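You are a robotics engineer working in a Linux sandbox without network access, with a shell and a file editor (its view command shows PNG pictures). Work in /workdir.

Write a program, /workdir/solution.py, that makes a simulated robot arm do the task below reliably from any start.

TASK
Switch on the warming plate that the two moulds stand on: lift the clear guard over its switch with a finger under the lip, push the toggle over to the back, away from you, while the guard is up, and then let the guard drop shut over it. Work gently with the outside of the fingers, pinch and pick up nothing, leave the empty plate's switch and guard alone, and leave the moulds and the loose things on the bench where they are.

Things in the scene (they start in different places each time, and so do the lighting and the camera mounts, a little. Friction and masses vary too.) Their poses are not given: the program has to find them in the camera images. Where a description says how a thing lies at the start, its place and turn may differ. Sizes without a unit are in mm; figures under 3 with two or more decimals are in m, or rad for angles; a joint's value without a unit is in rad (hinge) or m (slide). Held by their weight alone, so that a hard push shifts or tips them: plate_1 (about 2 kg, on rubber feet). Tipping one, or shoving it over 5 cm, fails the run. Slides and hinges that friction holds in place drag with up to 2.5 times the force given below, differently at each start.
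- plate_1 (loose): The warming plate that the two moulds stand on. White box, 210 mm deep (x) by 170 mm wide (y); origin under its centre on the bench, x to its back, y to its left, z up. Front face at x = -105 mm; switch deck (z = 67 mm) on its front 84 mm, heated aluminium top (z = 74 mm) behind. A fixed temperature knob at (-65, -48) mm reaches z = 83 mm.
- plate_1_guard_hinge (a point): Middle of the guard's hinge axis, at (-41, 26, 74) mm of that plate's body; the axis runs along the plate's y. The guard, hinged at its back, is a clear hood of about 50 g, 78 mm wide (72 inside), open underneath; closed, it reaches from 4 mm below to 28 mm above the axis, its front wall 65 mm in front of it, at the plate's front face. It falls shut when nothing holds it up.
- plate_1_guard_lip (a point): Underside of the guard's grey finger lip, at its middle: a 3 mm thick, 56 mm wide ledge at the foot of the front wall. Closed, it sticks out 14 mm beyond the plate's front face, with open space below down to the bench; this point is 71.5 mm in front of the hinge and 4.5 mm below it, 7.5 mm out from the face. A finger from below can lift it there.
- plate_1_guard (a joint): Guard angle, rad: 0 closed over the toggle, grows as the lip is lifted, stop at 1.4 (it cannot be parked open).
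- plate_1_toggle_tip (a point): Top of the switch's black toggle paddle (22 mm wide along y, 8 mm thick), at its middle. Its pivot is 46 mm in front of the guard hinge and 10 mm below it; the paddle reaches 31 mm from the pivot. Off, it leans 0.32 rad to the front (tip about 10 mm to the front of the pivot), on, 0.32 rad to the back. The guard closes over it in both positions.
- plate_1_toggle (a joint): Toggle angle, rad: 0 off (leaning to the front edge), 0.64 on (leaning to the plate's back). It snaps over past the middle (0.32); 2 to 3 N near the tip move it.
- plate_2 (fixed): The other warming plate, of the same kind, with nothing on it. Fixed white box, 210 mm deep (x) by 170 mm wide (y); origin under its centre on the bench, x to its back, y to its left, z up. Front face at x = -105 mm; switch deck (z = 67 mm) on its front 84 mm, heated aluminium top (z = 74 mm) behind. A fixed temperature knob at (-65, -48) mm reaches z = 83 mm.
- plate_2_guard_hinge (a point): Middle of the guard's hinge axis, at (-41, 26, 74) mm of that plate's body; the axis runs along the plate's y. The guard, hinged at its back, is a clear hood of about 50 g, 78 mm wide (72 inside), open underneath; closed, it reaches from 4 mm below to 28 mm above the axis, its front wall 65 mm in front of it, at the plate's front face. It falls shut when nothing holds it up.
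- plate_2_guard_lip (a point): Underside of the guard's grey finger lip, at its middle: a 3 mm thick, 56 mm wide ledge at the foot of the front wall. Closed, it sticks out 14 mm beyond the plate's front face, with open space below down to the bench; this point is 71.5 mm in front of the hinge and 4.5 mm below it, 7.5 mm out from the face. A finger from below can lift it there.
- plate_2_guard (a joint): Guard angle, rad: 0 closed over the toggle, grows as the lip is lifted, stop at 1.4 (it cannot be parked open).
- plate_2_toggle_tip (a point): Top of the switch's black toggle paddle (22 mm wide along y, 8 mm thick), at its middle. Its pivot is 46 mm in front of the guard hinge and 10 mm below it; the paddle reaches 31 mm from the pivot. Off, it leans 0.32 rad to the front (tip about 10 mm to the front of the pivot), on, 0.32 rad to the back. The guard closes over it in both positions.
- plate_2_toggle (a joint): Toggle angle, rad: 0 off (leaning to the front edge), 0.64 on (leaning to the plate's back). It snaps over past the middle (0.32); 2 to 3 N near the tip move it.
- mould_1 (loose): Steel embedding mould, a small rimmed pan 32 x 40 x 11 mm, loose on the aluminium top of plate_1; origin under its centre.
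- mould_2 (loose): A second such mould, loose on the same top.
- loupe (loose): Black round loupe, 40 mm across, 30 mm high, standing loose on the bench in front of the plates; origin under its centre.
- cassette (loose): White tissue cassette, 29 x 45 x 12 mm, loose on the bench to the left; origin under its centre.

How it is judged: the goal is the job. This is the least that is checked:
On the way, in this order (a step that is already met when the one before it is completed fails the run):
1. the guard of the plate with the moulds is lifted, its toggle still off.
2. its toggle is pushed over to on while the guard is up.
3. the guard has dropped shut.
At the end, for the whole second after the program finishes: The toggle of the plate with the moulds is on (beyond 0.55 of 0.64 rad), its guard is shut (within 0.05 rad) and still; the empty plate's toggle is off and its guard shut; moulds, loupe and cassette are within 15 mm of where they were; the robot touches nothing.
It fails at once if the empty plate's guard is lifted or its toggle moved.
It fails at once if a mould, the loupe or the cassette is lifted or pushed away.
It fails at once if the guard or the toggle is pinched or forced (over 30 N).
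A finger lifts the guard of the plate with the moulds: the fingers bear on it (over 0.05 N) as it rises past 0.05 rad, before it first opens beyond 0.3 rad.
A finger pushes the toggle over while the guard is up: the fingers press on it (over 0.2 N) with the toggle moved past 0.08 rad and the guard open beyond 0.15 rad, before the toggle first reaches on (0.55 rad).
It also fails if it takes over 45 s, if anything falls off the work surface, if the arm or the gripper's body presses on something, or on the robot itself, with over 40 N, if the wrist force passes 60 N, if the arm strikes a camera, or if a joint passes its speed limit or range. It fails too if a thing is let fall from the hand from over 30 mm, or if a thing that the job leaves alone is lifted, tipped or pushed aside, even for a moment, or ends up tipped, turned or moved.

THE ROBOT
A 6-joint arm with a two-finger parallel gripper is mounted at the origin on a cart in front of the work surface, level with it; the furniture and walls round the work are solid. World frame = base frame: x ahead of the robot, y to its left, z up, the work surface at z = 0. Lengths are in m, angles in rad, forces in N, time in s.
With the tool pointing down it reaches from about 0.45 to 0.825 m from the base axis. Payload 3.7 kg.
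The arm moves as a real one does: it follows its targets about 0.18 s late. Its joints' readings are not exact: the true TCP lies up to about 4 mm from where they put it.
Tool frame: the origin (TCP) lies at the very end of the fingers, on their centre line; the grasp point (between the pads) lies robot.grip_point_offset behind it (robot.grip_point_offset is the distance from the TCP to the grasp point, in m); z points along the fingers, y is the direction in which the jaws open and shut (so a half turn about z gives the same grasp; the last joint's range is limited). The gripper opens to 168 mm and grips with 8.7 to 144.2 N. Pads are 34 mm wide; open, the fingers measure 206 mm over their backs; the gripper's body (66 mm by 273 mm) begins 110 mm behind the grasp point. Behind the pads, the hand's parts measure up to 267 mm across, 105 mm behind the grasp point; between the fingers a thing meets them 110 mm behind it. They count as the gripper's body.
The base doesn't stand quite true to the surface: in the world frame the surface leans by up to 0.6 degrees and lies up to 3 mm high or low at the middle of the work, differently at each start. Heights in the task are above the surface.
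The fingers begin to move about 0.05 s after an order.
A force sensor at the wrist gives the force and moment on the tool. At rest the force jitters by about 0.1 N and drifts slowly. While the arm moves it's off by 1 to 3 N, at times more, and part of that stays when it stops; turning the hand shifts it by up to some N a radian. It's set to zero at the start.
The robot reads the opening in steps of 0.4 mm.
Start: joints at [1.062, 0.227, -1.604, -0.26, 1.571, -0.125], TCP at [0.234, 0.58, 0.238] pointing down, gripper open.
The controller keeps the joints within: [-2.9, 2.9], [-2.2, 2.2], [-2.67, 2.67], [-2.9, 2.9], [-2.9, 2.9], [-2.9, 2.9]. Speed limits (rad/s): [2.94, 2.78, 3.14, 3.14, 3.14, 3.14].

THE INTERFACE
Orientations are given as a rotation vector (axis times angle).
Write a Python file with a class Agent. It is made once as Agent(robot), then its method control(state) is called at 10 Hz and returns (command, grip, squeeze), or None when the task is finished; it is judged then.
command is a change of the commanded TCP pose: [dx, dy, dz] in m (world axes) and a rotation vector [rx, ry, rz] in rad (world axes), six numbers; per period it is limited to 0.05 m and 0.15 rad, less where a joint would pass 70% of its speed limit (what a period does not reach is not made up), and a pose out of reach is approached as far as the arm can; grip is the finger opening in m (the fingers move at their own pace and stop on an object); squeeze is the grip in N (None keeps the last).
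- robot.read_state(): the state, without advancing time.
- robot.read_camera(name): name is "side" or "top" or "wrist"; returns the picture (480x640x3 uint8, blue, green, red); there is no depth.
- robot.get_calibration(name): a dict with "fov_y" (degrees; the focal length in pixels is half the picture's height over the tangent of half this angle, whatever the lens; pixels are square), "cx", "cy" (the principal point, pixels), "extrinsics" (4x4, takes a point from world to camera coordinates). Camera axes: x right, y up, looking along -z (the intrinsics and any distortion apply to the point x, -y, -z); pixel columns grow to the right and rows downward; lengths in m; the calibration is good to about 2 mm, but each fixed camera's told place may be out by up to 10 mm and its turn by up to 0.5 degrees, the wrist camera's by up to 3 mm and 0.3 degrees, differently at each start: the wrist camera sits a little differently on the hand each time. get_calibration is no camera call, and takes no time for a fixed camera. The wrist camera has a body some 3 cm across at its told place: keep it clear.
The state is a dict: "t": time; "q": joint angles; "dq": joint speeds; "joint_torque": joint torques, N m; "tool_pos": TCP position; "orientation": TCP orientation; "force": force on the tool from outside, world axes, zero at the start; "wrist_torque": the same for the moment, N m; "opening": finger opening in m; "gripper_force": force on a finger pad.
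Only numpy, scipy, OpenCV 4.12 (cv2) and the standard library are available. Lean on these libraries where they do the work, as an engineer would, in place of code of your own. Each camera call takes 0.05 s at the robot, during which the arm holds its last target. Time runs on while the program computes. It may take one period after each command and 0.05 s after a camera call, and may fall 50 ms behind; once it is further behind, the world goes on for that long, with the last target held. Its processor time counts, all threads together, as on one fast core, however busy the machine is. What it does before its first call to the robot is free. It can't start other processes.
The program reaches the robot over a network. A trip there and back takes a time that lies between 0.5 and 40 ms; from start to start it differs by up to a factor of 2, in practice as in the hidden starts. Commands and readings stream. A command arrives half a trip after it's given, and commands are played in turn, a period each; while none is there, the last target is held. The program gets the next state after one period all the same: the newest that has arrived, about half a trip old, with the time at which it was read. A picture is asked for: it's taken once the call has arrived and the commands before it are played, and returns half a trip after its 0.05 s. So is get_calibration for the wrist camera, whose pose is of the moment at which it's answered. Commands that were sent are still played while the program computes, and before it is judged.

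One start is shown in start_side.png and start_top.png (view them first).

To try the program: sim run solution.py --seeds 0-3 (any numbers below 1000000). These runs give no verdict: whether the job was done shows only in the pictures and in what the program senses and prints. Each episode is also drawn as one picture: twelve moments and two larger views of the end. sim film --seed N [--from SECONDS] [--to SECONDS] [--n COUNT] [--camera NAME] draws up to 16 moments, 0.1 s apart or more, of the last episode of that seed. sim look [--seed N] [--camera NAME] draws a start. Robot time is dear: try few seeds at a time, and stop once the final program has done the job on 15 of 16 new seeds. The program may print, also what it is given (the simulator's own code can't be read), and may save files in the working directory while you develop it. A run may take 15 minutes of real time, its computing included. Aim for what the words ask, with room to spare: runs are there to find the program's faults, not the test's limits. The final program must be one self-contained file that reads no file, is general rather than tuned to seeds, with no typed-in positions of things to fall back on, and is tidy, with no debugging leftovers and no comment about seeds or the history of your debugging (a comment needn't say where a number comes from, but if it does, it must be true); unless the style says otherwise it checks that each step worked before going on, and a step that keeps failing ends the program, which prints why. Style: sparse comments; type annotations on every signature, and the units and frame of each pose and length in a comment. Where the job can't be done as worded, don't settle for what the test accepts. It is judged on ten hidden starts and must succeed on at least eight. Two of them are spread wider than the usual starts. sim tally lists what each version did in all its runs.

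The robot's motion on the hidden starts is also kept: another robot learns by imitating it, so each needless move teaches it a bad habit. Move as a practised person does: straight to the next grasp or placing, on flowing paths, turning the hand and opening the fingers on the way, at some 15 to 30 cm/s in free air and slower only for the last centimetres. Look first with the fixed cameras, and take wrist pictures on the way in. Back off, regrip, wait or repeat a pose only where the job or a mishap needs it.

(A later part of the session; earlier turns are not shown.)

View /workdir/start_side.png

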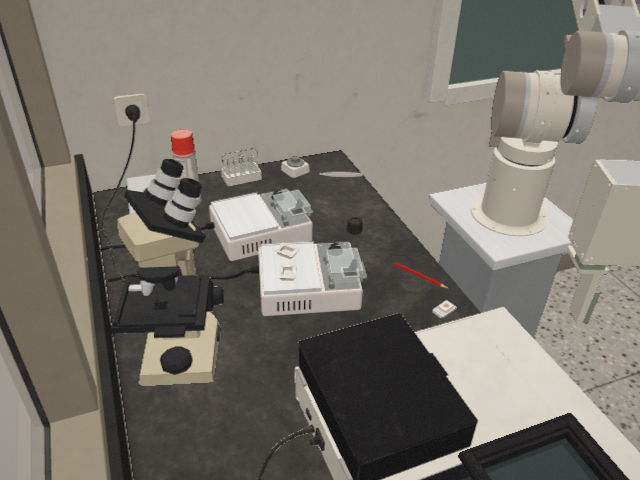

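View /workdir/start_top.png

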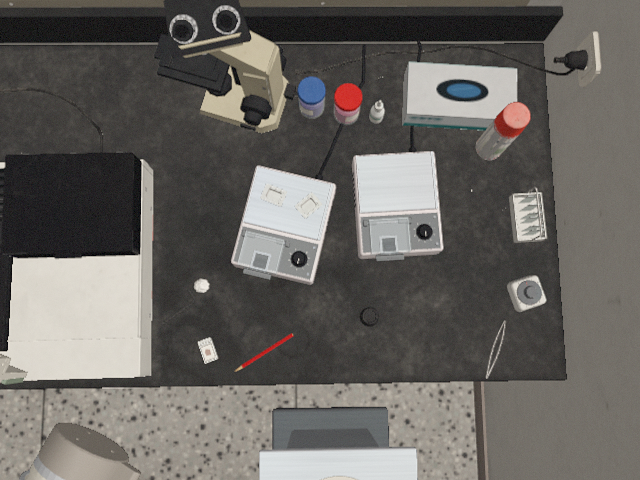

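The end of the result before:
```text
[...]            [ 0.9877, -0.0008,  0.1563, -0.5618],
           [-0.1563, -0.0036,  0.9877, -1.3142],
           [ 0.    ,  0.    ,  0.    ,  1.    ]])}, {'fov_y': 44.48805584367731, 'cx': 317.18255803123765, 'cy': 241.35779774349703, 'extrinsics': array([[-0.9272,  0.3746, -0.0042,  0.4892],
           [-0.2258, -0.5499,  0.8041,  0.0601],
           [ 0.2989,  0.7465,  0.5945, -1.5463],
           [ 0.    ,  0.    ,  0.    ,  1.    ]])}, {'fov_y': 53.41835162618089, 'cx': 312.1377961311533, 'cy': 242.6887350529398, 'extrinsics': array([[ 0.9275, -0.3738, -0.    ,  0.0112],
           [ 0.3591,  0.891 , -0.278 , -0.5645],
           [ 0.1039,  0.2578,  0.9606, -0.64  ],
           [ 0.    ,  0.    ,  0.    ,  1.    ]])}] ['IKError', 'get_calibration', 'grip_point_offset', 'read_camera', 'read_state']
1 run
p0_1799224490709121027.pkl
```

```bash
cd /workdir; cat > probe1.py <<'E'
import numpy as np, cv2, pickle, time
from scipy.spatial.transform import Rotation as Ro
def ori(yaw,tilt,roll=0):
    return Ro.from_euler('z',yaw)*Ro.from_euler('y',-tilt)*Ro.from_euler('x',np.pi+roll)
class Agent:
    def __init__(s, robot):
        s.r=robot; s.log=[]; s.pics=[]; s.g=None
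    def run(s):
        p=s.st['tool_pos'].copy(); R=Ro.from_rotvec(s.st['orientation'])
        for P,Q,n,g in [((.45,.42,.33),ori(.7,0.1),12,.1),((.62,.1,.25),ori(0,.6),16,0.0),((.62,.1,.22),ori(0,1.0),10,0.0),((.62,.1,.22),ori(.4,.8,.3),10,0.03)]:
            P=np.array(P); dp=(P-p)/n; dr=(Q*R.inv()).as_rotvec()/n
            for i in range(n): yield np.r_[dp,dr],g,20
            for i in range(5): yield np.zeros(6),g,20
            p,R=P,Q
            s.pics.append({'st':s.r.read_state(),**{c:(s.r.read_camera(c), s.r.get_calibration(c)) for c in ('top','side','wrist')}})
            print(np.round(s.st['q'],3),np.round(s.st['tool_pos'],4),np.round(s.st['force'],2))
    def control(s, st):
        s.st=st; s.log.append(st)
        if s.g is None: s.g=s.run()
        c=next(s.g,None)
        if c is None: pickle.dump((s.log,s.pics),open('/workdir/data/p1.pkl','wb'))
        return c
E
sim run probe1.py --seeds 0; ls pics
```

```text
seed 0: ran (8.99 s)
  peaks (forces smoothed over 0.04 s; joint_speed as a share of its limit): {'wrist_N': 3.1, 'joint_speed': 0.53}
  printed:
    [ 0.621  0.075 -1.571 -0.175  1.579 -0.08 ] [0.4494 0.4206 0.3302] [ 0.96 -0.21 -0.21]
    [ 0.052  0.18  -2.31  -1.521  1.542  0.041] [0.6202 0.1013 0.252 ] [ 0.97 -1.25  1.32]
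    [ 0.062  0.883 -2.323 -2.637  1.519  0.034] [0.6202 0.1001 0.2222] [ 1.39 -2.2   2.44]
    [-0.317  0.347 -2.366 -1.594  2.309 -0.667] [0.6198 0.1007 0.2198] [ 0.84 -1.12  1.43]
seed 0 drawn, picture: /workdir/pics/film_2_0.png
1 run
film_2_0.png
look_1.png
look_2.png
look_3.png
look_4.png
look_5.png
look_6.png
look_7.png
look_8.png
```

```bash
cd /workdir; python3 -c "
import cv2,numpy as np,pickle
log,pics=pickle.load(open('data/p1.pkl','rb'))
cv2.imwrite('m.png',np.vstack([np.hstack([p[c][0] for c in ('top','side','wrist')]) for p in pics]))"
cat > fitk.py <<'E'
import numpy as np,pickle
from scipy.spatial.transform import Rotation as Ro
from scipy.optimize import least_squares
log,pics=pickle.load(open('data/p1.pkl','rb'))
Q=np.array([s['q'] for s in log]);P=np.array([s['tool_pos'] for s in log]);R=Ro.from_rotvec([s['orientation'] for s in log])
# product of exponentials about start
q0=Q[0]
def fk(x,q):
    Rm=np.eye(3);t=np.zeros(3)
    for i in range(6):
        w=x[6*i:6*i+3];w=w/np.linalg.norm(w);p=x[6*i+3:6*i+6]
        r=Ro.from_rotvec(w*(q[i]-q0[i])).as_matrix()
        t=t+Rm@(p-r@p);Rm=Rm@r
    return Rm@P[0]+t,Rm@R[0].as_matrix()
def res(x):
    o=[]
    for q,p,r in zip(Q[::2],P[::2],R[::2]):
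        a,b=fk(x,q);o+=list(a-p)+list(.3*Ro.from_matrix(b@r.as_matrix().T).as_rotvec())
    for i in range(6): o+=[.01*(np.linalg.norm(x[6*i:6*i+3])-1),.01*x[6*i:6*i+3]@x[6*i+3:6*i+6]]
    return np.array(o)
c,s=np.cos(q0[0]),np.sin(q0[0]);l=np.array([-s,c,0]);rd=np.array([c,s,0])
best=None
import itertools
for sg in itertools.product([1,-1],repeat=5):
    x=np.r_[0,0,1,0,0,0,l*sg[0],0,0,.3,l*sg[1],0,0,.7,l*sg[2],rd*.5+[0,0,.6],rd*sg[3],0,0,.6,0,0,sg[4],P[0]]
    e=np.sum(res(x).__getitem__(slice(0,-12)).reshape(-1,6)[:,3:]**2)
    if best is None or e<best[0]: best=(e,x,sg)
print(best[0],best[2])
r=least_squares(res,best[1]);print(np.abs(r.fun).max())
B=np.array([rd,l,[0,0,1]])
np.set_printoptions(precision=4,suppress=True)
for i in range(6): print(B@r.x[6*i:6*i+3],B@r.x[6*i+3:6*i+6])
print(B@P[0],B@R[0].as_matrix(),q0)
E
python3 fitk.py
```

View /workdir/m.png

View /workdir/pics/film_2_0.png

```text
3.729966864552406e-07 (1, -1, 1, 1, -1)
7.494005416219807e-16
[0. 0. 1.] [-0. -0. -0.]
[0. 1. 0.] [0.     0.     0.3096]
[-0. -1. -0.] [0.0754 0.     0.6356]
[ 0.  1. -0.] [ 0.3901 -0.      0.5516]
[ 1.      0.     -0.0011] [0.0006 0.078  0.5521]
[-0.0011  0.     -1.    ] [ 0.6196  0.078  -0.0007]
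[0.6199 0.078  0.238 ] [[ 0.9922  0.1248 -0.0011]
 [ 0.1248 -0.9922  0.    ]
 [-0.0011 -0.0001 -1.    ]] [ 1.0619  0.2272 -1.6042 -0.2595  1.5708 -0.1251]
```

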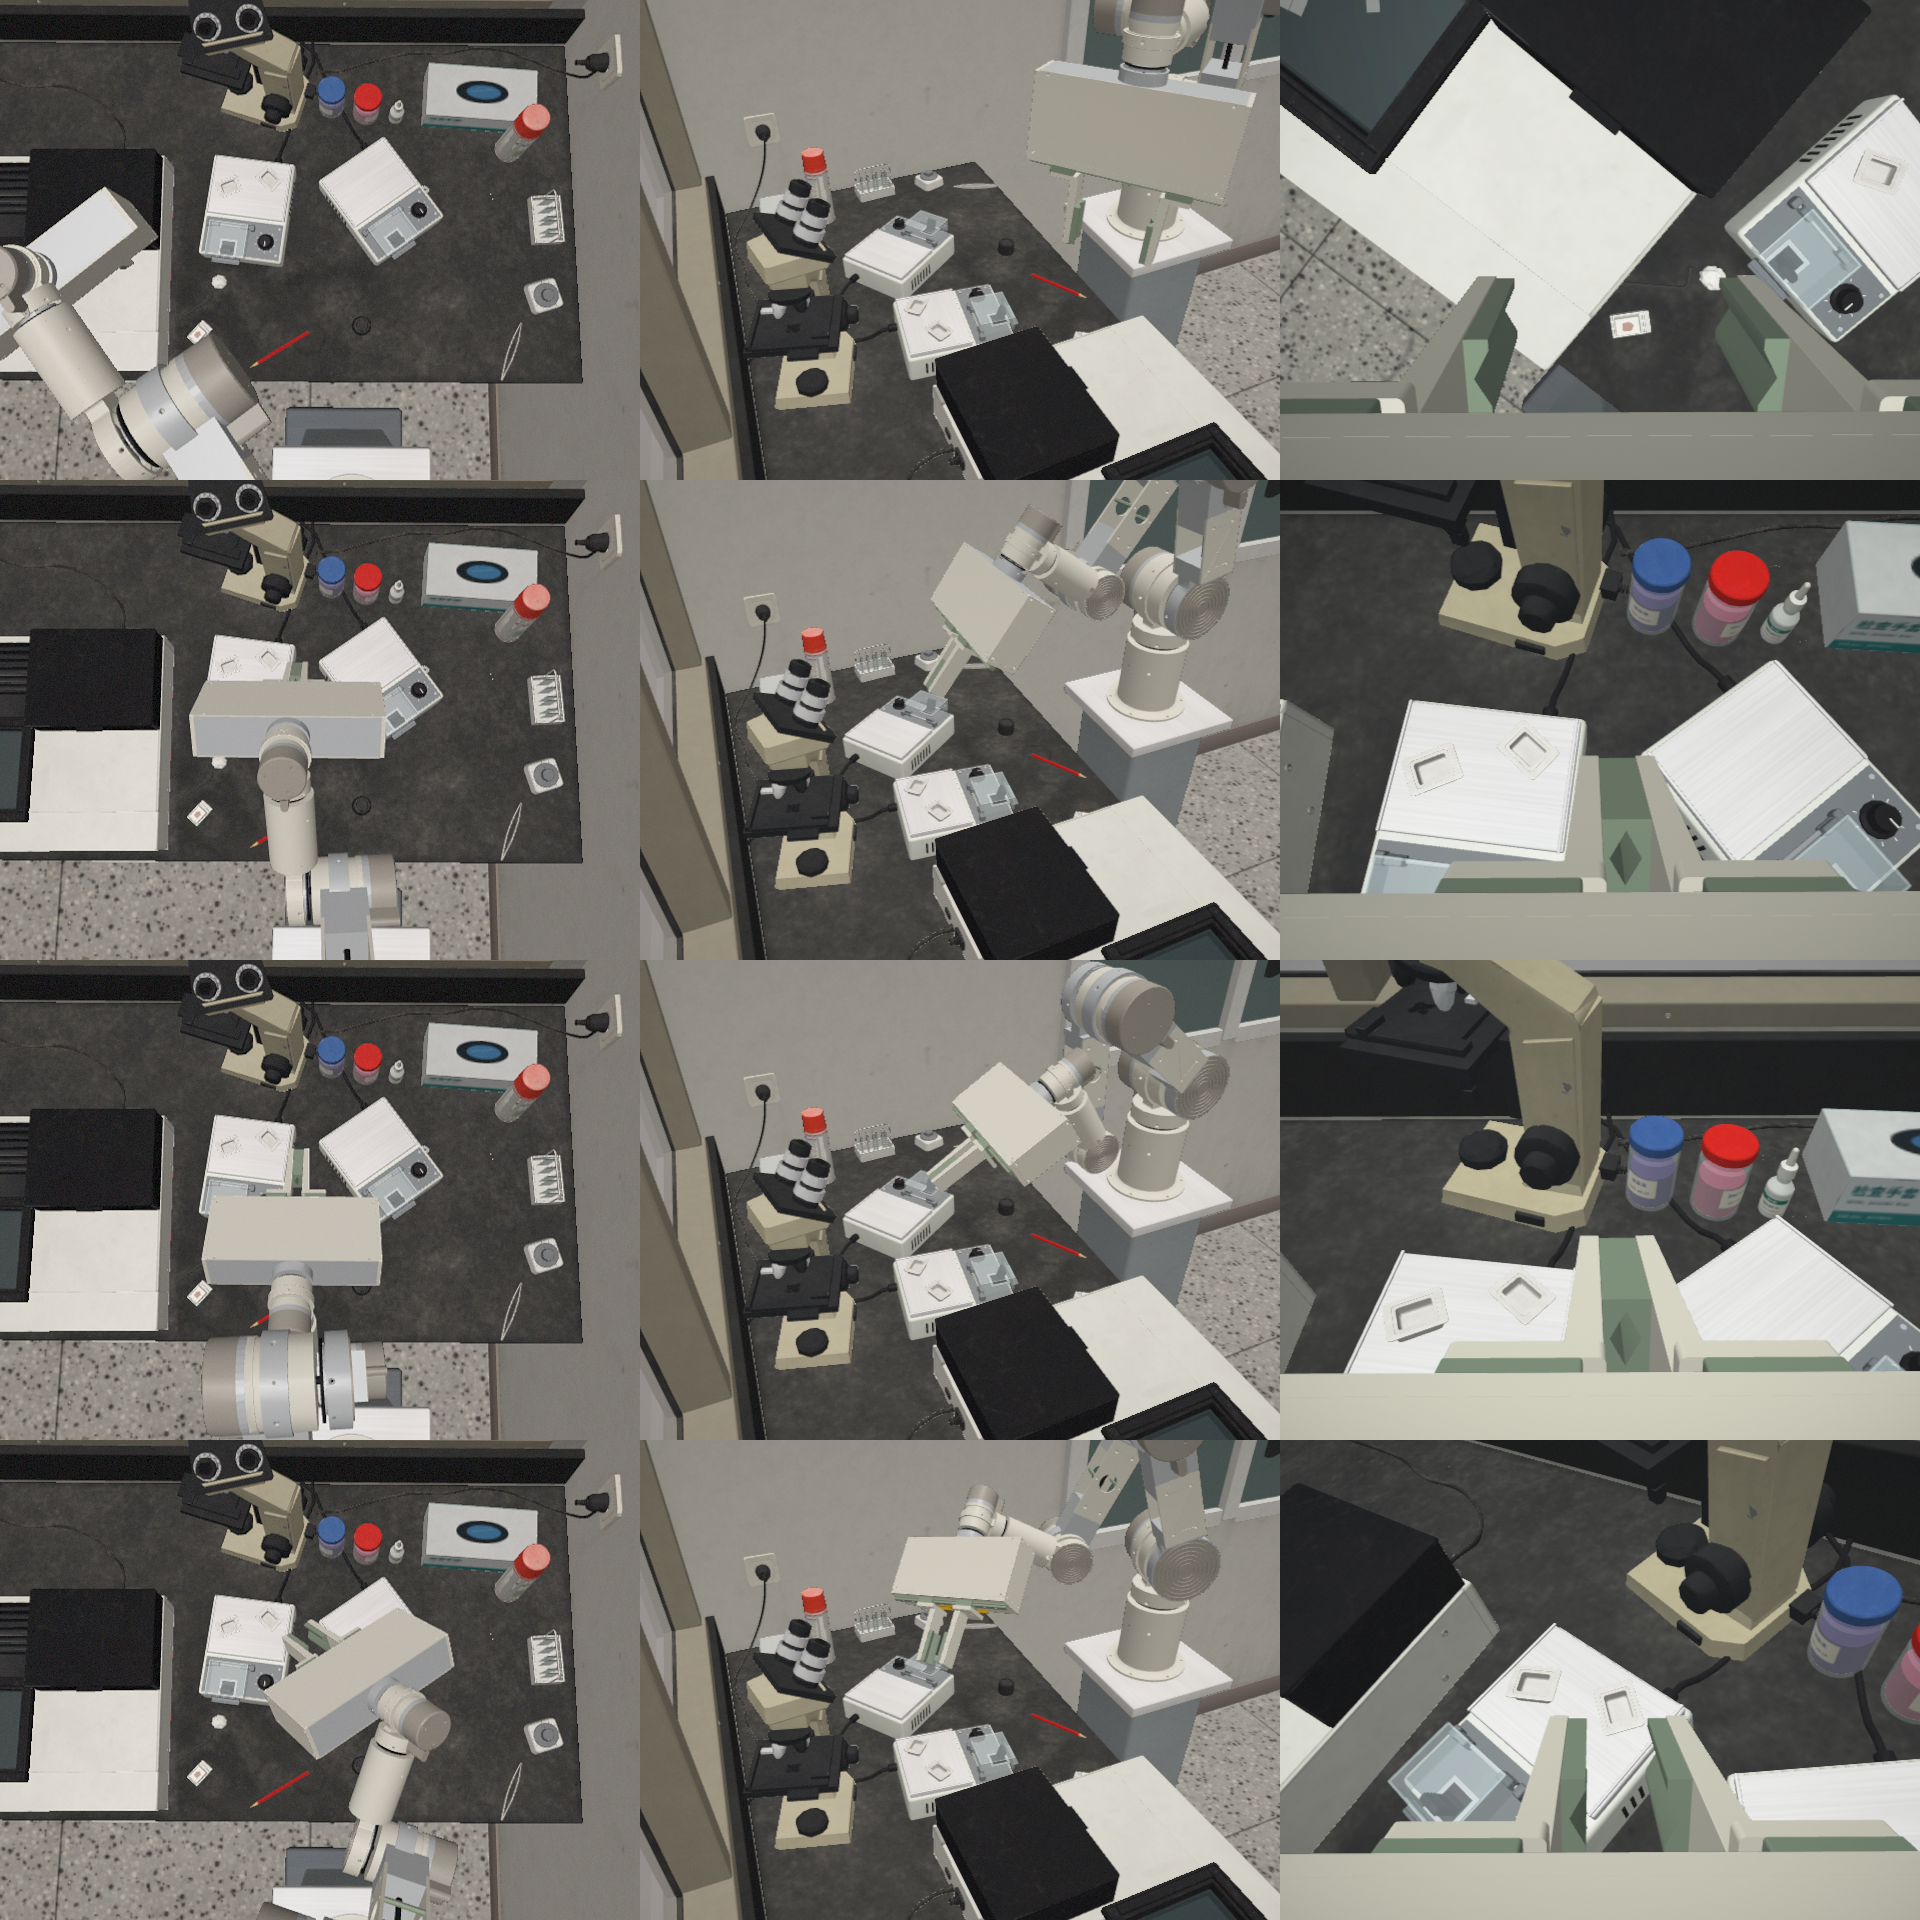

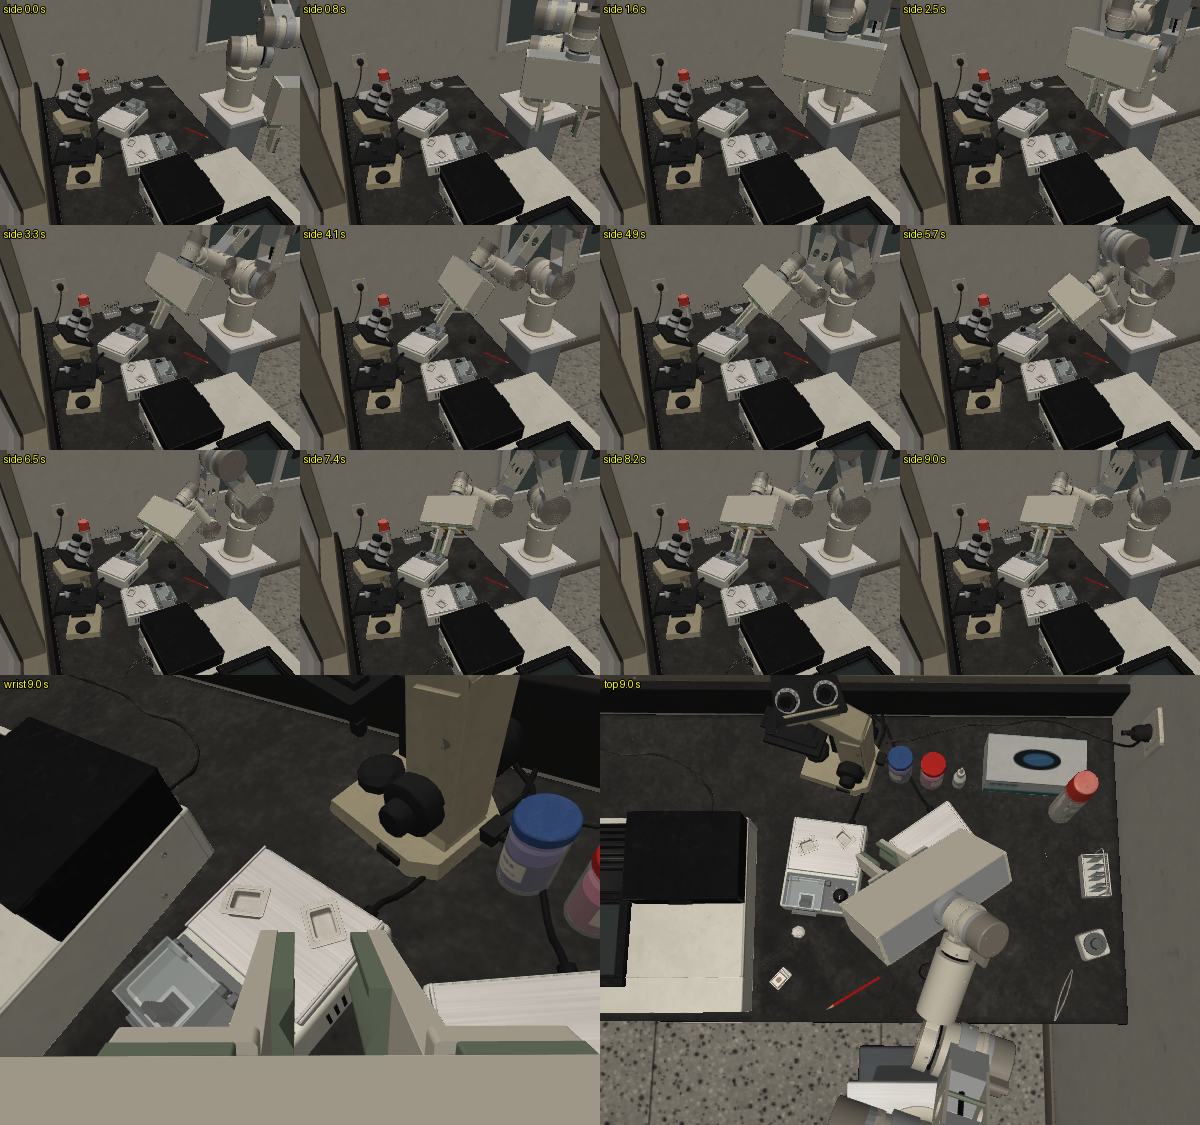

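```bash
cd /workdir; cat > z.py <<'E'
import cv2,numpy as np,pickle,glob
from scipy.spatial.transform import Rotation as Ro
log,pics=pickle.load(open('data/p1.pkl','rb'))
def proj(c,P):
    P=np.atleast_2d(P)@c['extrinsics'][:3,:3].T+c['extrinsics'][:3,3];f=240/np.tan(np.radians(c['fov_y'])/2)
    return np.c_[c['cx']+f*P[:,0]/-P[:,2],c['cy']-f*P[:,1]/-P[:,2]]
def crop(p,cam,cen,h,S,box=True):
    im,c=p[cam];st=p['st'];R=Ro.from_rotvec(st['orientation']);o=st['opening']/2
    u=proj(c,st['tool_pos']+R.apply(cen))[0].astype(int)
    z=cv2.resize(cv2.getRectSubPix(im,(2*h+1,2*h+1),(float(u[0]),float(u[1]))),None,fx=S,fy=S,interpolation=cv2.INTER_CUBIC)
    for s in (1,-1):
      for x in (.017,-.017):
        for y in (o,o+.019):
          for zz in (0,-.03,-.06):
            a=(proj(c,st['tool_pos']+R.apply([x,s*y,zz]))[0]-u+h+.5)*S
            cv2.circle(z,tuple(a.astype(int)),2,(0,0,255) if x>0 else (255,0,0),-1)
    return cv2.resize(z,(640,640))
p0=pickle.load(open(glob.glob('data/p0*')[0],'rb'))
T=np.eye(4);T[:3,:3]=Ro.from_rotvec(p0['st']['orientation']).as_matrix();T[:3,3]=p0['st']['tool_pos']
np.set_printoptions(precision=4,suppress=True);print(np.linalg.inv(p0['wrist'][1]['extrinsics']@T),[p['st']['opening'] for p in pics])
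cv2.imwrite('m.png',np.vstack([np.hstack([crop(pics[0],'wrist',[0,.06,-.03],80,4),crop(pics[2],'wrist',[0,0,-.03],80,4),crop(pics[3],'wrist',[0,0,-.03],80,4)]),np.hstack([crop(pics[i],'side',[0,0,-.04],60,6) for i in (0,1,2)])]))
E
python3 z.py
```

View /workdir/m.png

```text
[[ 0.0007  0.9609  0.2769  0.095 ]
 [ 1.     -0.0006 -0.0003 -0.0117]
 [-0.0001  0.2769 -0.9609 -0.22  ]
 [ 0.      0.      0.      1.    ]] [0.099858, 0.000374, 0.000374, 0.02992]
```

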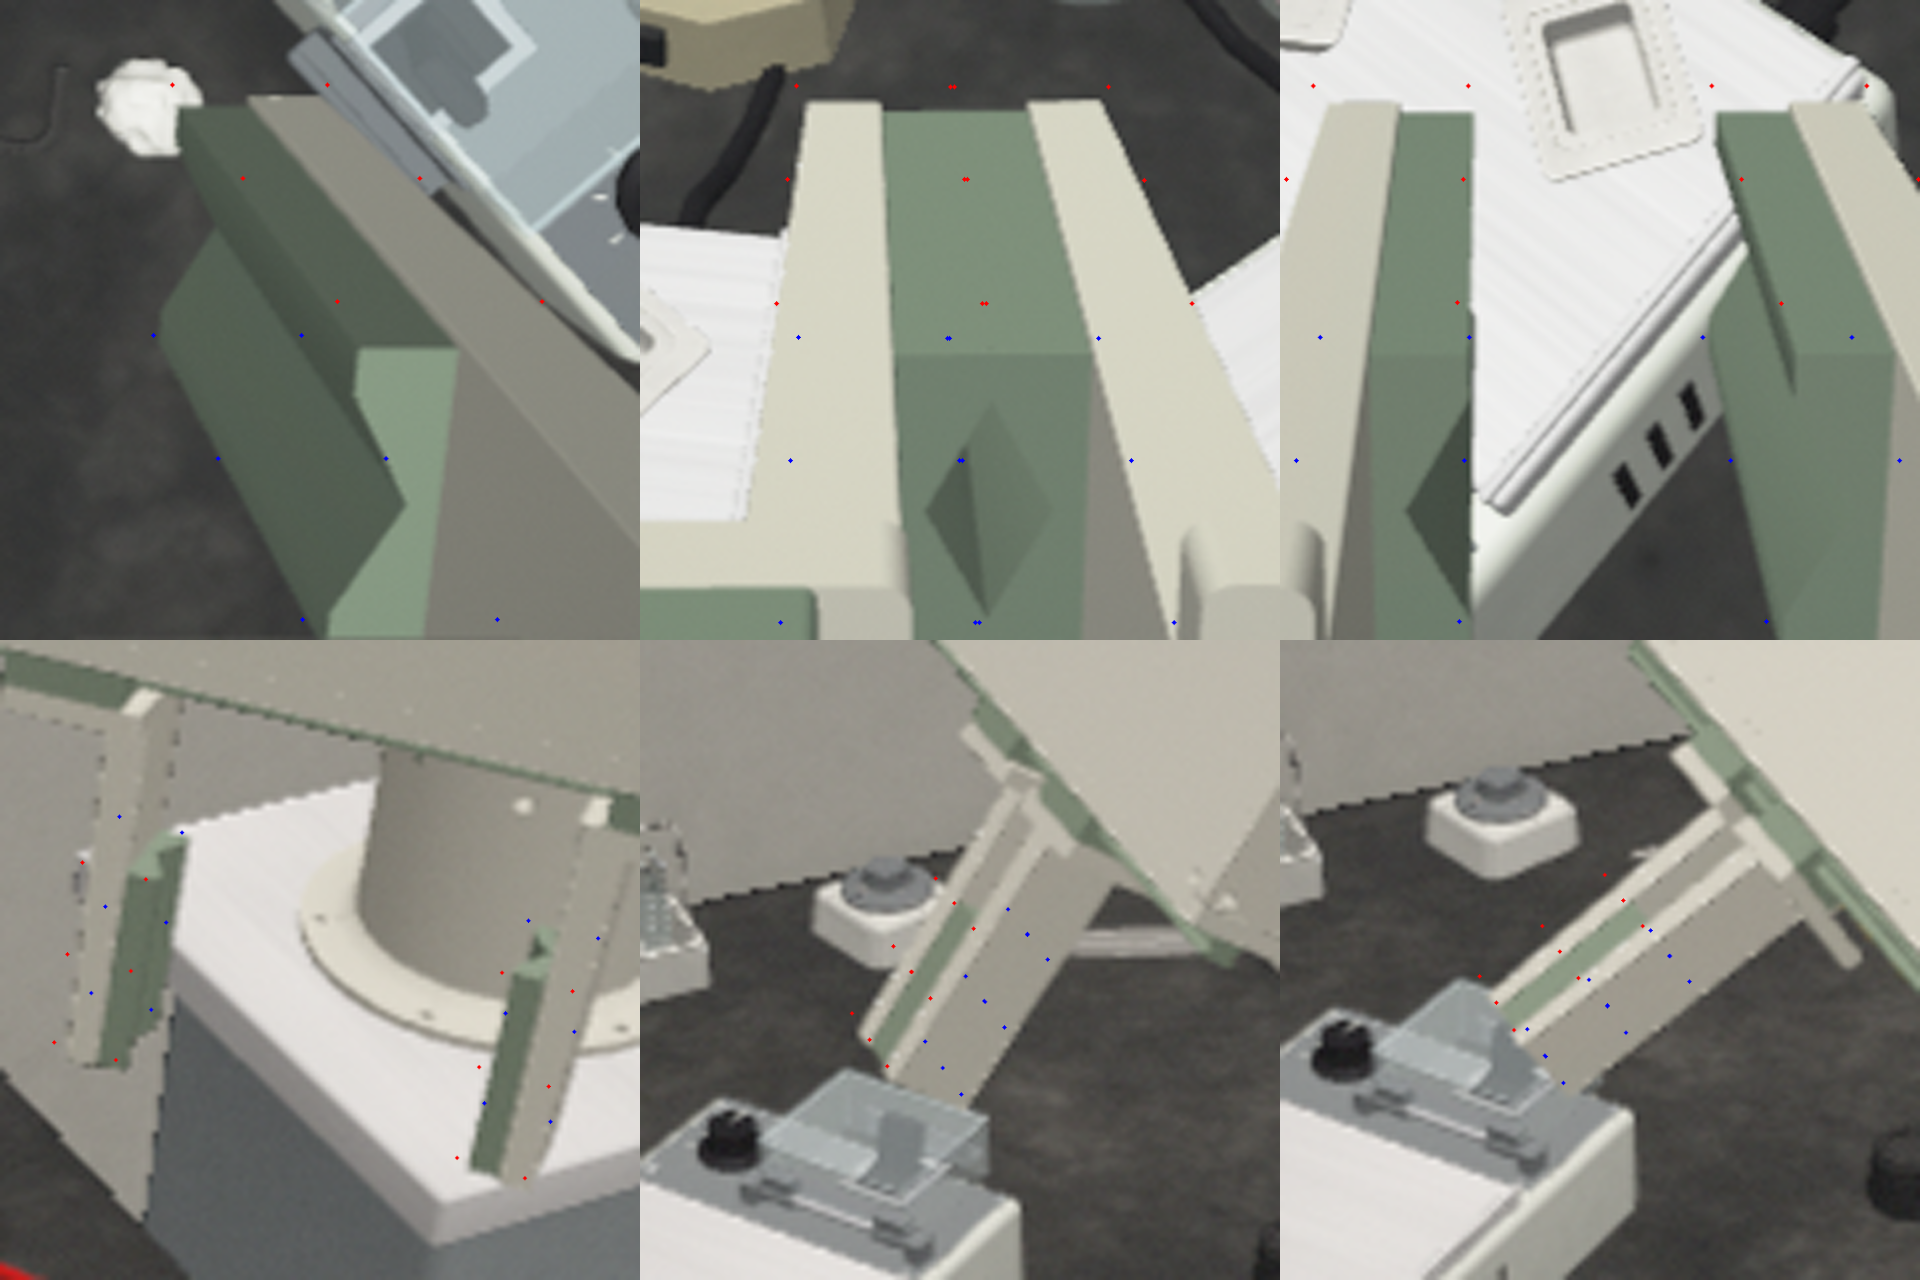

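```bash
cd /workdir; mkdir -p looks; for s in $(seq 6 45); do f=$(sim look --seed $s --camera top | awk '{print $2}'); mv $f looks/top_$s.png; done; for i in 1 2 3 4 5 6; do cp pics/look_$i.png looks/top_$((i-1)).png; done
cat > tri.py <<'E'
import cv2,numpy as np,pickle,glob
p0=pickle.load(open(glob.glob('data/p0*')[0],'rb'))
def ray(c,u):
    E=c['extrinsics'];f=240/np.tan(np.radians(c['fov_y'])/2)
    d=E[:3,:3].T@[(u[0]-c['cx'])/f,-(u[1]-c['cy'])/f,-1];return -E[:3,:3].T@E[:3,3],d/np.linalg.norm(d)
def tri(*rs):
    A=sum(np.eye(3)-np.outer(d,d) for o,d in rs);b=sum((np.eye(3)-np.outer(d,d))@o for o,d in rs);X=np.linalg.solve(A,b)
    return X.round(4),[round(np.linalg.norm(np.cross(X-o,d)),4) for o,d in rs]
T,S=p0['top'][1],p0['side'][1]
for a,b in [((158,371),(503,316)),((157,149),(297,360)),((159,248),(404,328)),((535,119),(173,152)),((361,325),(366,241))]: print(tri(ray(T,a),ray(S,b)))
cv2.imwrite('m.png',np.hstack([cv2.resize(p0['top'][0][130:400,0:300],None,fx=3,fy=3),cv2.resize(p0['side'][0][210:480,240:560],None,fx=3,fy=3)]))
im=[cv2.imread(f'looks/top_{i}.png')[70:390,140:600] for i in range(6,30)]
cv2.imwrite('m2.png',np.vstack([np.hstack(im[i:i+4]) for i in range(0,24,4)]))
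E
python3 tri.py
```

View /workdir/m.png

View /workdir/m2.png

```text
(array([0.3057, 0.3803, 0.0951]), [np.float64(0.0049), np.float64(0.0049)])
(array([0.7271, 0.3844, 0.1556]), [np.float64(0.0091), np.float64(0.0091)])
(array([0.5312, 0.3778, 0.1479]), [np.float64(0.0129), np.float64(0.0129)])
(array([ 0.7792, -0.3438,  0.1872]), [np.float64(0.0045), np.float64(0.0045)])
(array([ 0.3971, -0.0166,  0.0271]), [np.float64(0.0038), np.float64(0.0038)])
```

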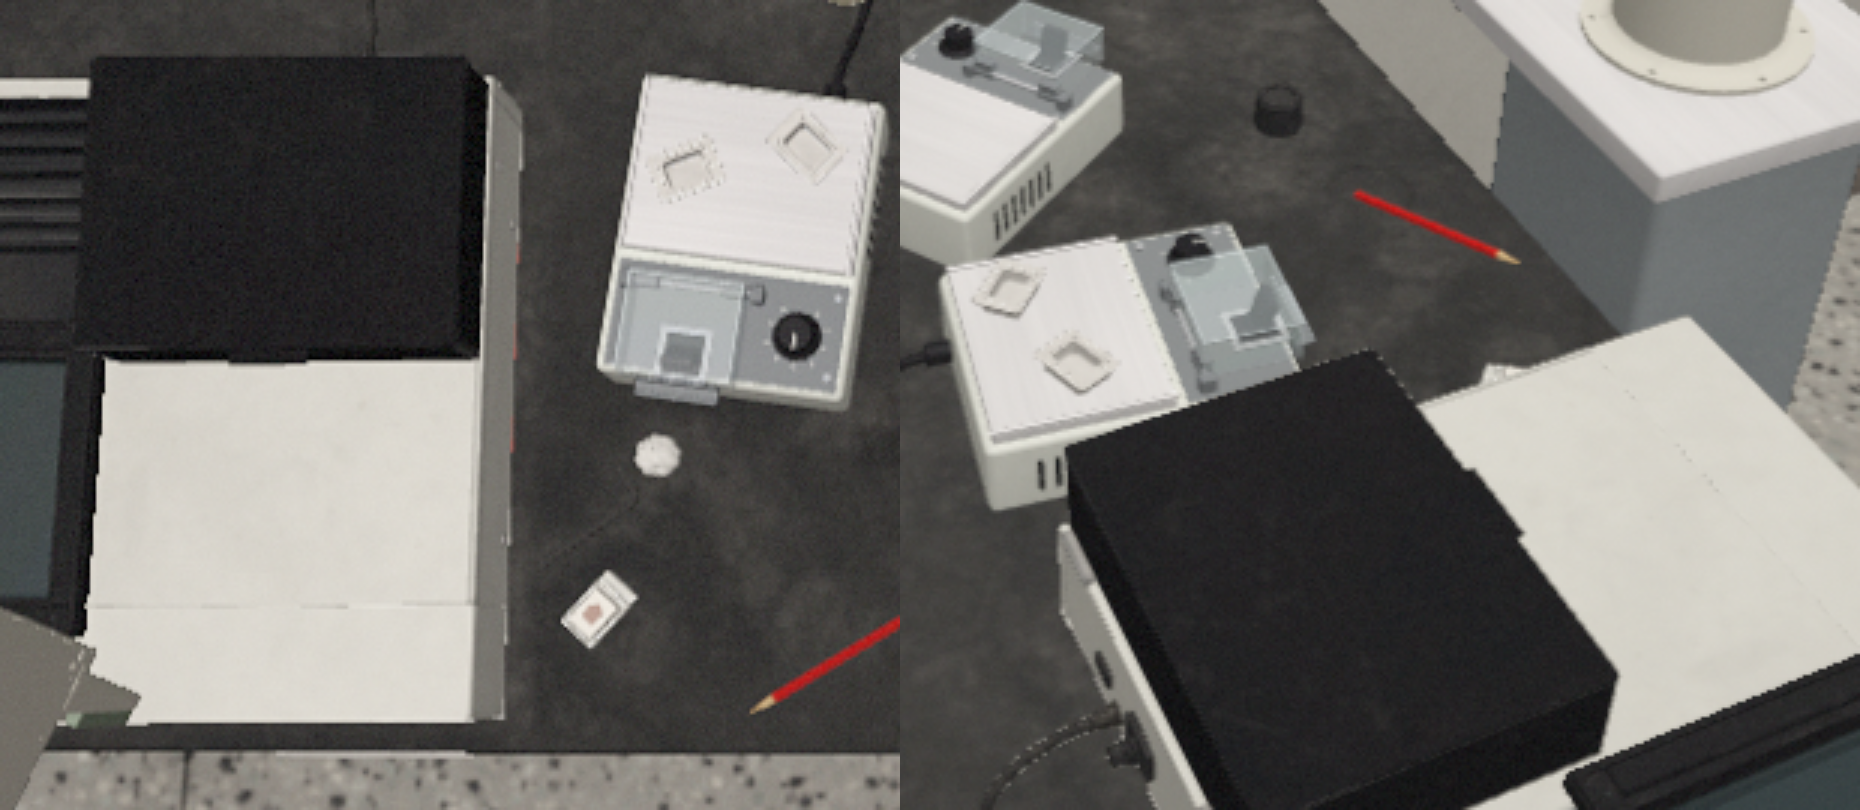

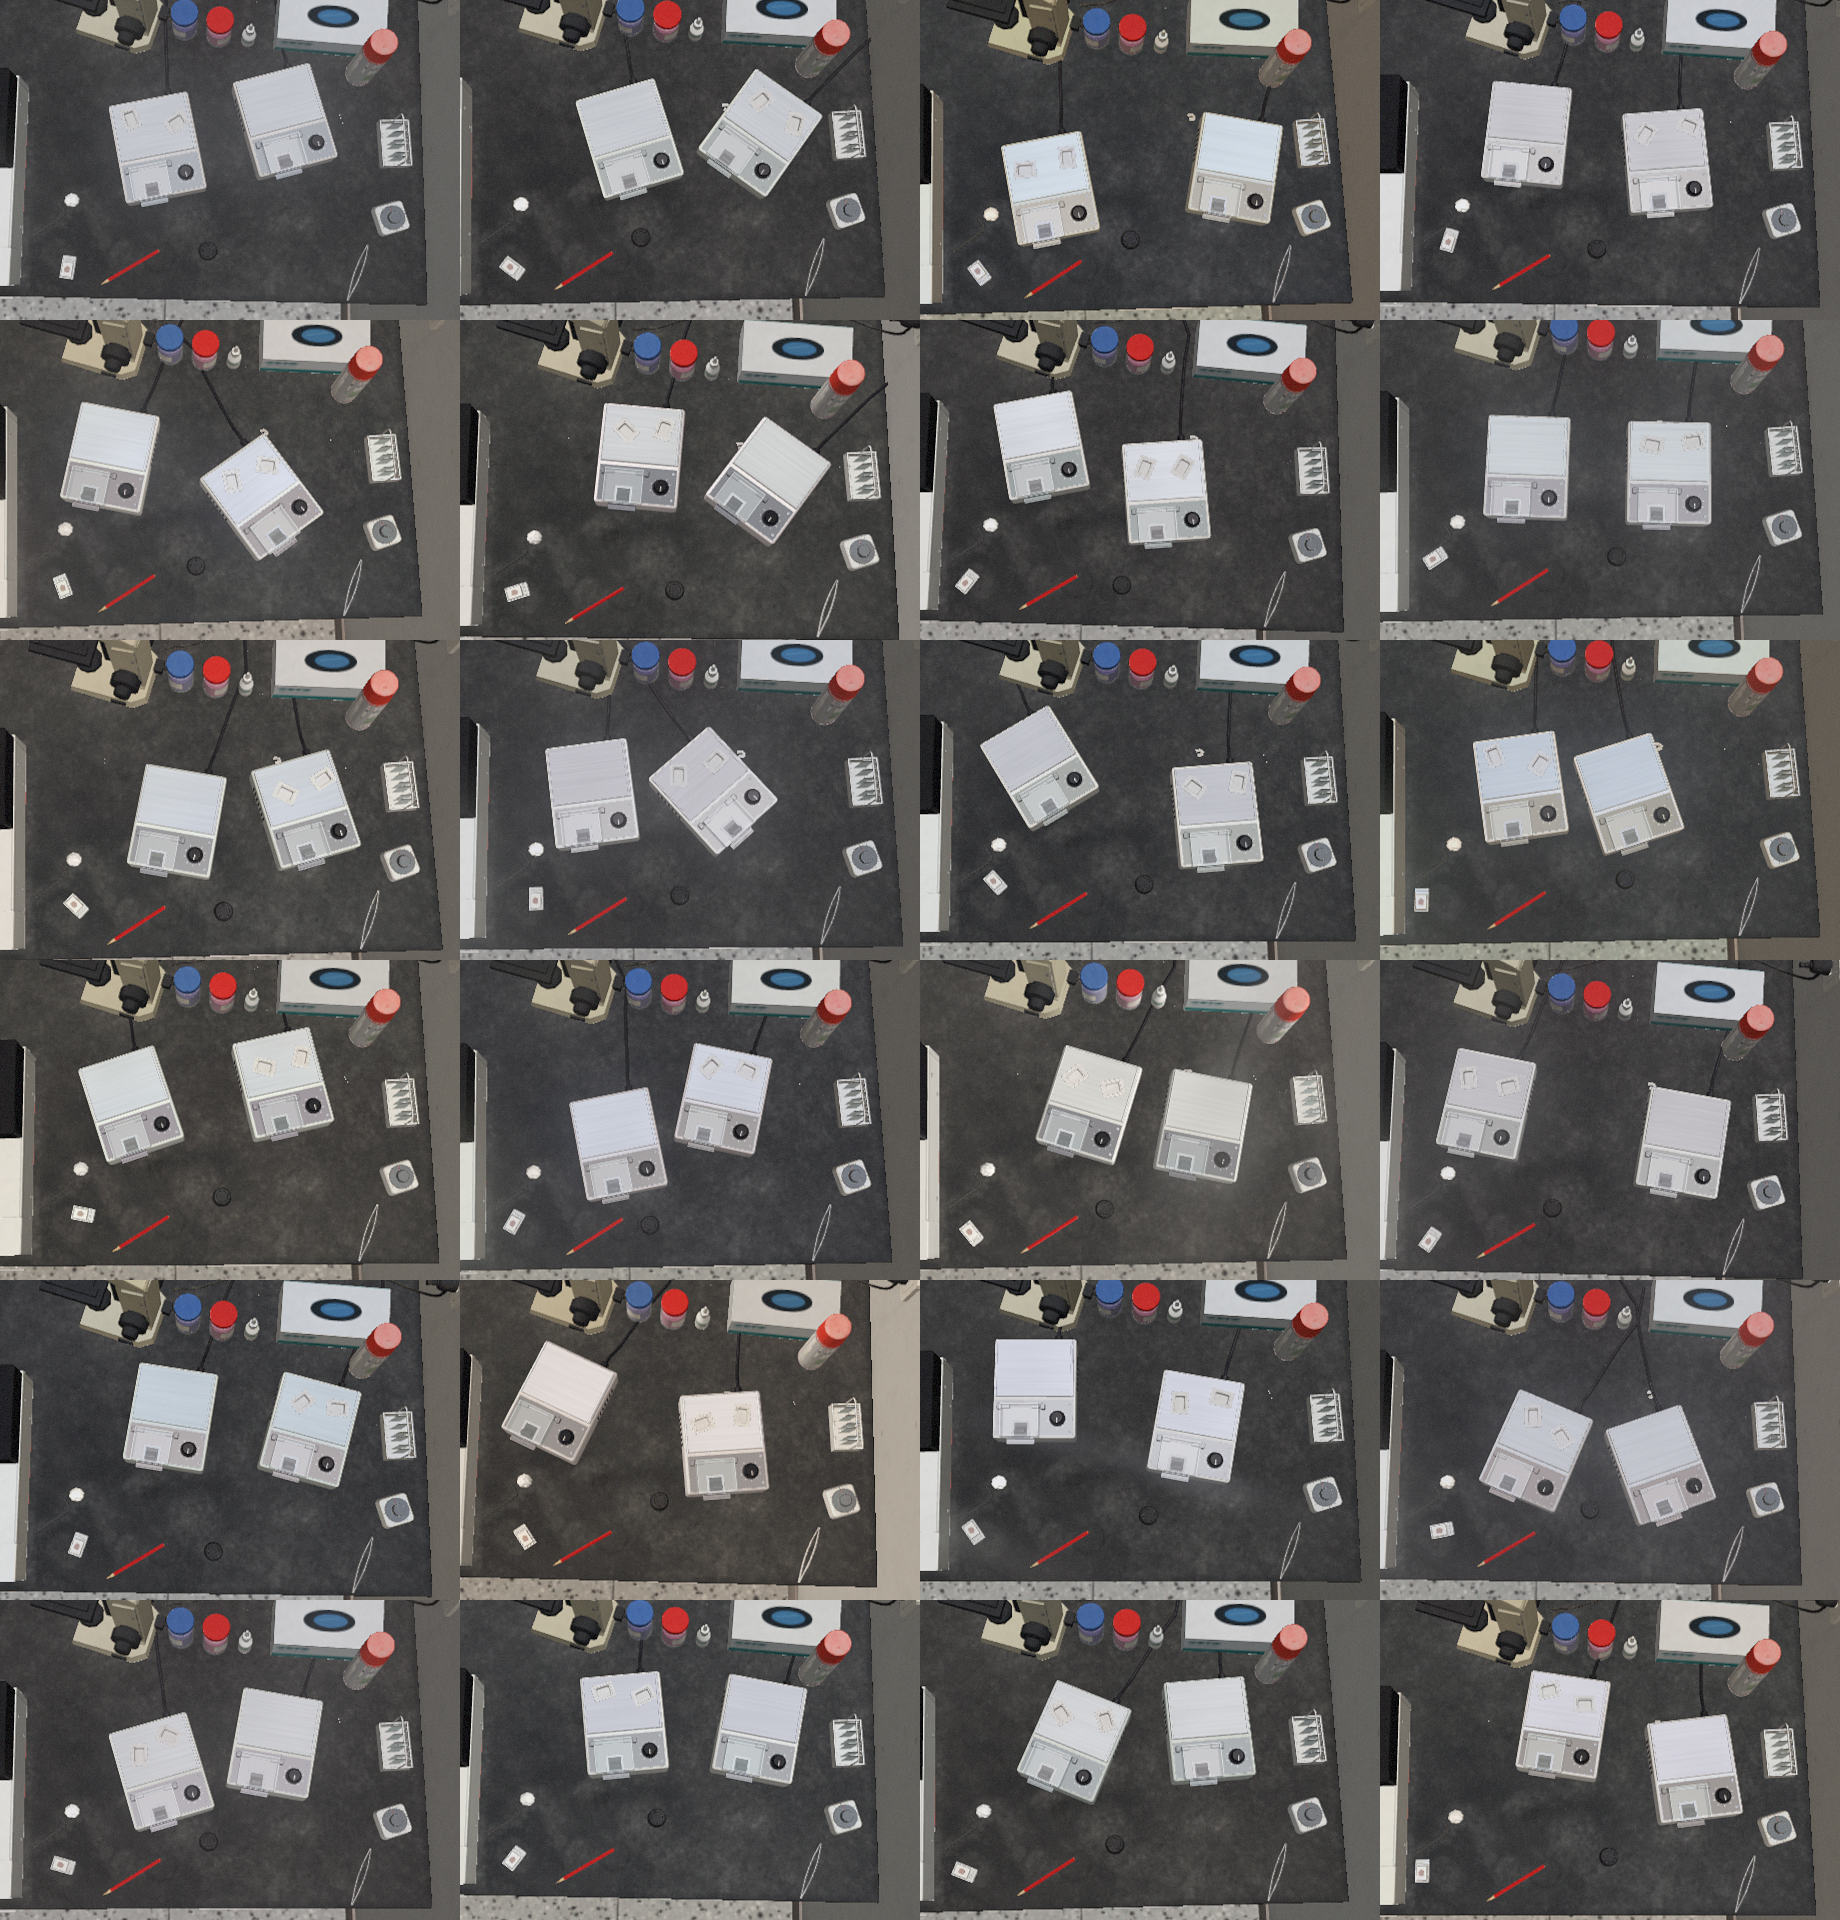

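```bash
cd /workdir; cat > det.py <<'E'
import cv2,numpy as np,pickle,glob,time
from scipy.ndimage import map_coordinates, maximum_filter
class View:
    def __init__(s,im,c):
        s.im=im;s.grey=cv2.cvtColor(im,cv2.COLOR_BGR2GRAY).astype(np.float32);s.E=np.array(c['extrinsics']);s.f=240/np.tan(np.radians(c['fov_y'])/2);s.c=np.array([c['cx'],c['cy']])
    def project(s,P):
        P=P@s.E[:3,:3].T+s.E[:3,3];return s.c+s.f*P[...,:2]*[1,-1]/-P[...,2:]
    def on_plane(s,u,z):
        d=s.E[:3,:3].T@np.r_[(u-s.c)/s.f*[1,-1],-1];o=-s.E[:3,:3].T@s.E[:3,3];return o+d*(z-o[2])/d[2]
    def sample(s,u): return map_coordinates(s.grey,[u[...,1],u[...,0]],order=1,mode='nearest')
def place(pose,P):
    c,s=np.cos(pose[3]),np.sin(pose[3]);return P@np.array([[c,s,0],[-s,c,0],[0,0,1]])+pose[:3]
def rect(hx,hy,z):
    t=np.linspace(-.9,.9,14);o=np.ones(14)
    return np.vstack([np.c_[a*hx,b*hy,o*z] for a,b in ((t,o),(t,-o),(o,t),(-o,t))])
KNOB=np.array([-.065,-.048,.08])
def find(v):
    r=v.f*.016/np.linalg.norm(v.E[:3,3])
    disc=lambda r: cv2.getStructuringElement(cv2.MORPH_ELLIPSE,(2*round(r)+1,)*2)
    resp=cv2.GaussianBlur(cv2.morphologyEx(v.grey,cv2.MORPH_BLACKHAT,disc(1.6*r)),(0,0),.6*r)
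    ij=np.argwhere((resp==maximum_filter(resp,15)));ij=ij[np.argsort(-resp[ij[:,0],ij[:,1]])[:14]]
    out=[]
    for i,j in ij:
        k=v.on_plane(np.array([j,i],float),KNOB[2]);best=[]
        for yaw in np.radians(np.arange(-80,81,2)):
            p=np.r_[k-place(np.r_[0,0,0,yaw],KNOB),yaw]
            a=v.sample(v.project(place(p,rect(.097,.077,.067))));b=v.sample(v.project(place(p,rect(.119,.099,.05))))
            best.append((np.mean(np.clip((a-b)/(a+b+20),-.4,.4)),p))
        out.append(max(best,key=lambda x:x[0]))
    out.sort(key=lambda x:-x[0]);return out
def clutter(v,p):
    x,y=np.meshgrid(np.arange(-.008,.092,.002),np.arange(-.07,.071,.002),indexing='ij')
    g=v.sample(v.project(place(p,np.stack([x,y,x*0+.078],-1))))
    d=np.abs(g-np.median(g,axis=1,keepdims=True))/np.median(g)
    return np.sort(d.ravel())[-200:].mean()
if __name__=='__main__':
    p0=pickle.load(open(glob.glob('data/p0*')[0],'rb'));A=[];ims=[]
    for s in range(46):
        v=View(cv2.imread(f'looks/top_{s}.png'),p0['top'][1]);t=time.time();o=find(v);t=time.time()-t
        cl=[clutter(v,p) for _,p in o[:2]];p=o[int(np.argmax(cl))][1];lip=place(p,np.array([-.1125,.026,.07]))
        A.append((p,o[1-int(np.argmax(cl))][1]))
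        print(s,np.round([x[0] for x in o[:3]],2),np.round(cl,3),'lip',lip[:2].round(3),'r %.3f yaw %.0f rel %.0f t %.2f'%(np.hypot(*lip[:2]),np.degrees(p[3]),np.degrees(p[3]-np.arctan2(lip[1],lip[0])),t))
    np.save('data/poses.npy',np.array(A))
E
python3 det.py
```

```text
0 [0.4  0.38 0.12] [0.156 0.028] lip [0.528 0.254] r 0.586 yaw -8 rel -34 t 0.67
1 [0.39 0.38 0.12] [0.015 0.145] lip [ 0.617 -0.195] r 0.647 yaw 40 rel 58 t 0.60
2 [0.4  0.39 0.13] [0.021 0.113] lip [ 0.475 -0.155] r 0.500 yaw 6 rel 24 t 0.60
3 [0.4  0.39 0.13] [0.126 0.015] lip [0.592 0.106] r 0.601 yaw -14 rel -24 t 0.48
4 [0.4  0.38 0.13] [0.019 0.128] lip [ 0.421 -0.148] r 0.446 yaw 28 rel 47 t 0.42
5 [0.4  0.4  0.13] [0.018 0.134] lip [ 0.444 -0.196] r 0.485 yaw 0 rel 24 t 0.42
6 [0.4  0.39 0.13] [0.107 0.014] lip [0.503 0.117] r 0.516 yaw 12 rel -1 t 0.45
7 [0.4  0.4  0.14] [0.015 0.129] lip [ 0.577 -0.093] r 0.584 yaw -38 rel -29 t 0.59
8 [0.4  0.39 0.2 ] [0.141 0.015] lip [0.422 0.171] r 0.456 yaw 10 rel -12 t 0.56
9 [0.4  0.4  0.12] [0.021 0.118] lip [ 0.479 -0.131] r 0.497 yaw 4 rel 19 t 0.52
10 [0.39 0.37 0.11] [0.025 0.113] lip [ 0.454 -0.14 ] r 0.475 yaw 36 rel 53 t 0.58
11 [0.39 0.38 0.12] [0.138 0.019] lip [0.533 0.102] r 0.542 yaw -4 rel -15 t 0.54
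12 [0.4  0.4  0.12] [0.024 0.13 ] lip [ 0.457 -0.047] r 0.460 yaw 4 rel 10 t 0.53
13 [0.4  0.39 0.13] [0.016 0.132] lip [ 0.494 -0.126] r 0.510 yaw 0 rel 14 t 0.55
14 [0.39 0.38 0.11] [0.016 0.101] lip [ 0.46  -0.196] r 0.500 yaw 18 rel 41 t 0.50
15 [0.4  0.38 0.14] [0.014 0.103] lip [ 0.51  -0.136] r 0.528 yaw 42 rel 57 t 0.43
16 [0.4  0.4  0.15] [0.023 0.121] lip [ 0.451 -0.15 ] r 0.475 yaw 4 rel 22 t 0.42
17 [0.39 0.38 0.14] [0.118 0.023] lip [0.503 0.154] r 0.526 yaw 10 rel -7 t 0.43
18 [0.4  0.4  0.11] [0.019 0.112] lip [ 0.556 -0.142] r 0.574 yaw 14 rel 28 t 0.49
19 [0.4  0.39 0.12] [0.133 0.016] lip [ 0.535 -0.054] r 0.538 yaw -12 rel -6 t 0.44
20 [0.38 0.34 0.11] [0.08  0.047] lip [0.524 0.144] r 0.544 yaw -14 rel -29 t 0.46
21 [0.4  0.39 0.12] [0.018 0.113] lip [0.523 0.264] r 0.586 yaw -12 rel -39 t 0.47
22 [0.4  0.4  0.14] [0.02  0.122] lip [ 0.517 -0.142] r 0.536 yaw -16 rel -1 t 0.48
23 [0.4  0.39 0.11] [0.02  0.115] lip [ 0.473 -0.087] r 0.481 yaw 6 rel 16 t 0.56
24 [0.4  0.4  0.14] [0.024 0.161] lip [ 0.514 -0.083] r 0.521 yaw -10 rel -1 t 0.53
25 [0.39 0.37 0.14] [0.104 0.017] lip [0.477 0.181] r 0.511 yaw -22 rel -43 t 0.57
26 [0.4  0.4  0.13] [0.023 0.1  ] lip [0.456 0.097] r 0.466 yaw 18 rel 6 t 0.50
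27 [0.4  0.4  0.13] [0.125 0.013] lip [0.555 0.115] r 0.567 yaw 6 rel -6 t 0.44
28 [0.4  0.4  0.13] [0.024 0.151] lip [0.535 0.185] r 0.566 yaw -20 rel -39 t 0.43
29 [0.4  0.39 0.13] [0.14 0.02] lip [0.563 0.104] r 0.573 yaw -10 rel -20 t 0.45
30 [0.39 0.39 0.12] [0.018 0.102] lip [0.486 0.134] r 0.504 yaw -10 rel -25 t 0.43
31 [0.4  0.4  0.15] [0.127 0.036] lip [ 0.451 -0.049] r 0.454 yaw -14 rel -8 t 0.47
32 [0.4  0.4  0.14] [0.134 0.018] lip [ 0.467 -0.111] r 0.480 yaw -26 rel -13 t 0.49
33 [0.4  0.4  0.11] [0.02 0.12] lip [ 0.47  -0.167] r 0.498 yaw 2 rel 22 t 0.45
34 [0.39 0.39 0.13] [0.146 0.016] lip [0.544 0.168] r 0.569 yaw 10 rel -7 t 0.43
35 [0.39 0.38 0.13] [0.014 0.119] lip [ 0.428 -0.205] r 0.474 yaw 20 rel 46 t 0.44
36 [0.4  0.4  0.12] [0.099 0.02 ] lip [0.436 0.124] r 0.453 yaw 20 rel 4 t 0.44
37 [0.4  0.4  0.13] [0.141 0.014] lip [ 0.545 -0.123] r 0.559 yaw 14 rel 27 t 0.47
38 [0.4  0.37 0.13] [0.124 0.027] lip [0.59  0.114] r 0.601 yaw -24 rel -35 t 0.51
39 [0.4  0.39 0.12] [0.018 0.143] lip [ 0.478 -0.165] r 0.506 yaw -6 rel 13 t 0.58
40 [0.4  0.4  0.13] [0.015 0.132] lip [ 0.533 -0.134] r 0.549 yaw -36 rel -22 t 0.51
41 [0.37 0.37 0.1 ] [0.032 0.138] lip [ 0.528 -0.157] r 0.550 yaw -8 rel 9 t 0.52
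42 [0.4  0.4  0.14] [0.116 0.018] lip [0.53  0.089] r 0.537 yaw 6 rel -4 t 0.44
43 [0.4  0.4  0.12] [0.128 0.02 ] lip [0.57  0.182] r 0.598 yaw 2 rel -16 t 0.45
44 [0.4  0.39 0.15] [0.021 0.128] lip [ 0.488 -0.231] r 0.540 yaw 18 rel 43 t 0.44
45 [0.4  0.39 0.12] [0.14  0.023] lip [0.494 0.065] r 0.498 yaw 2 rel -5 t 0.43
```

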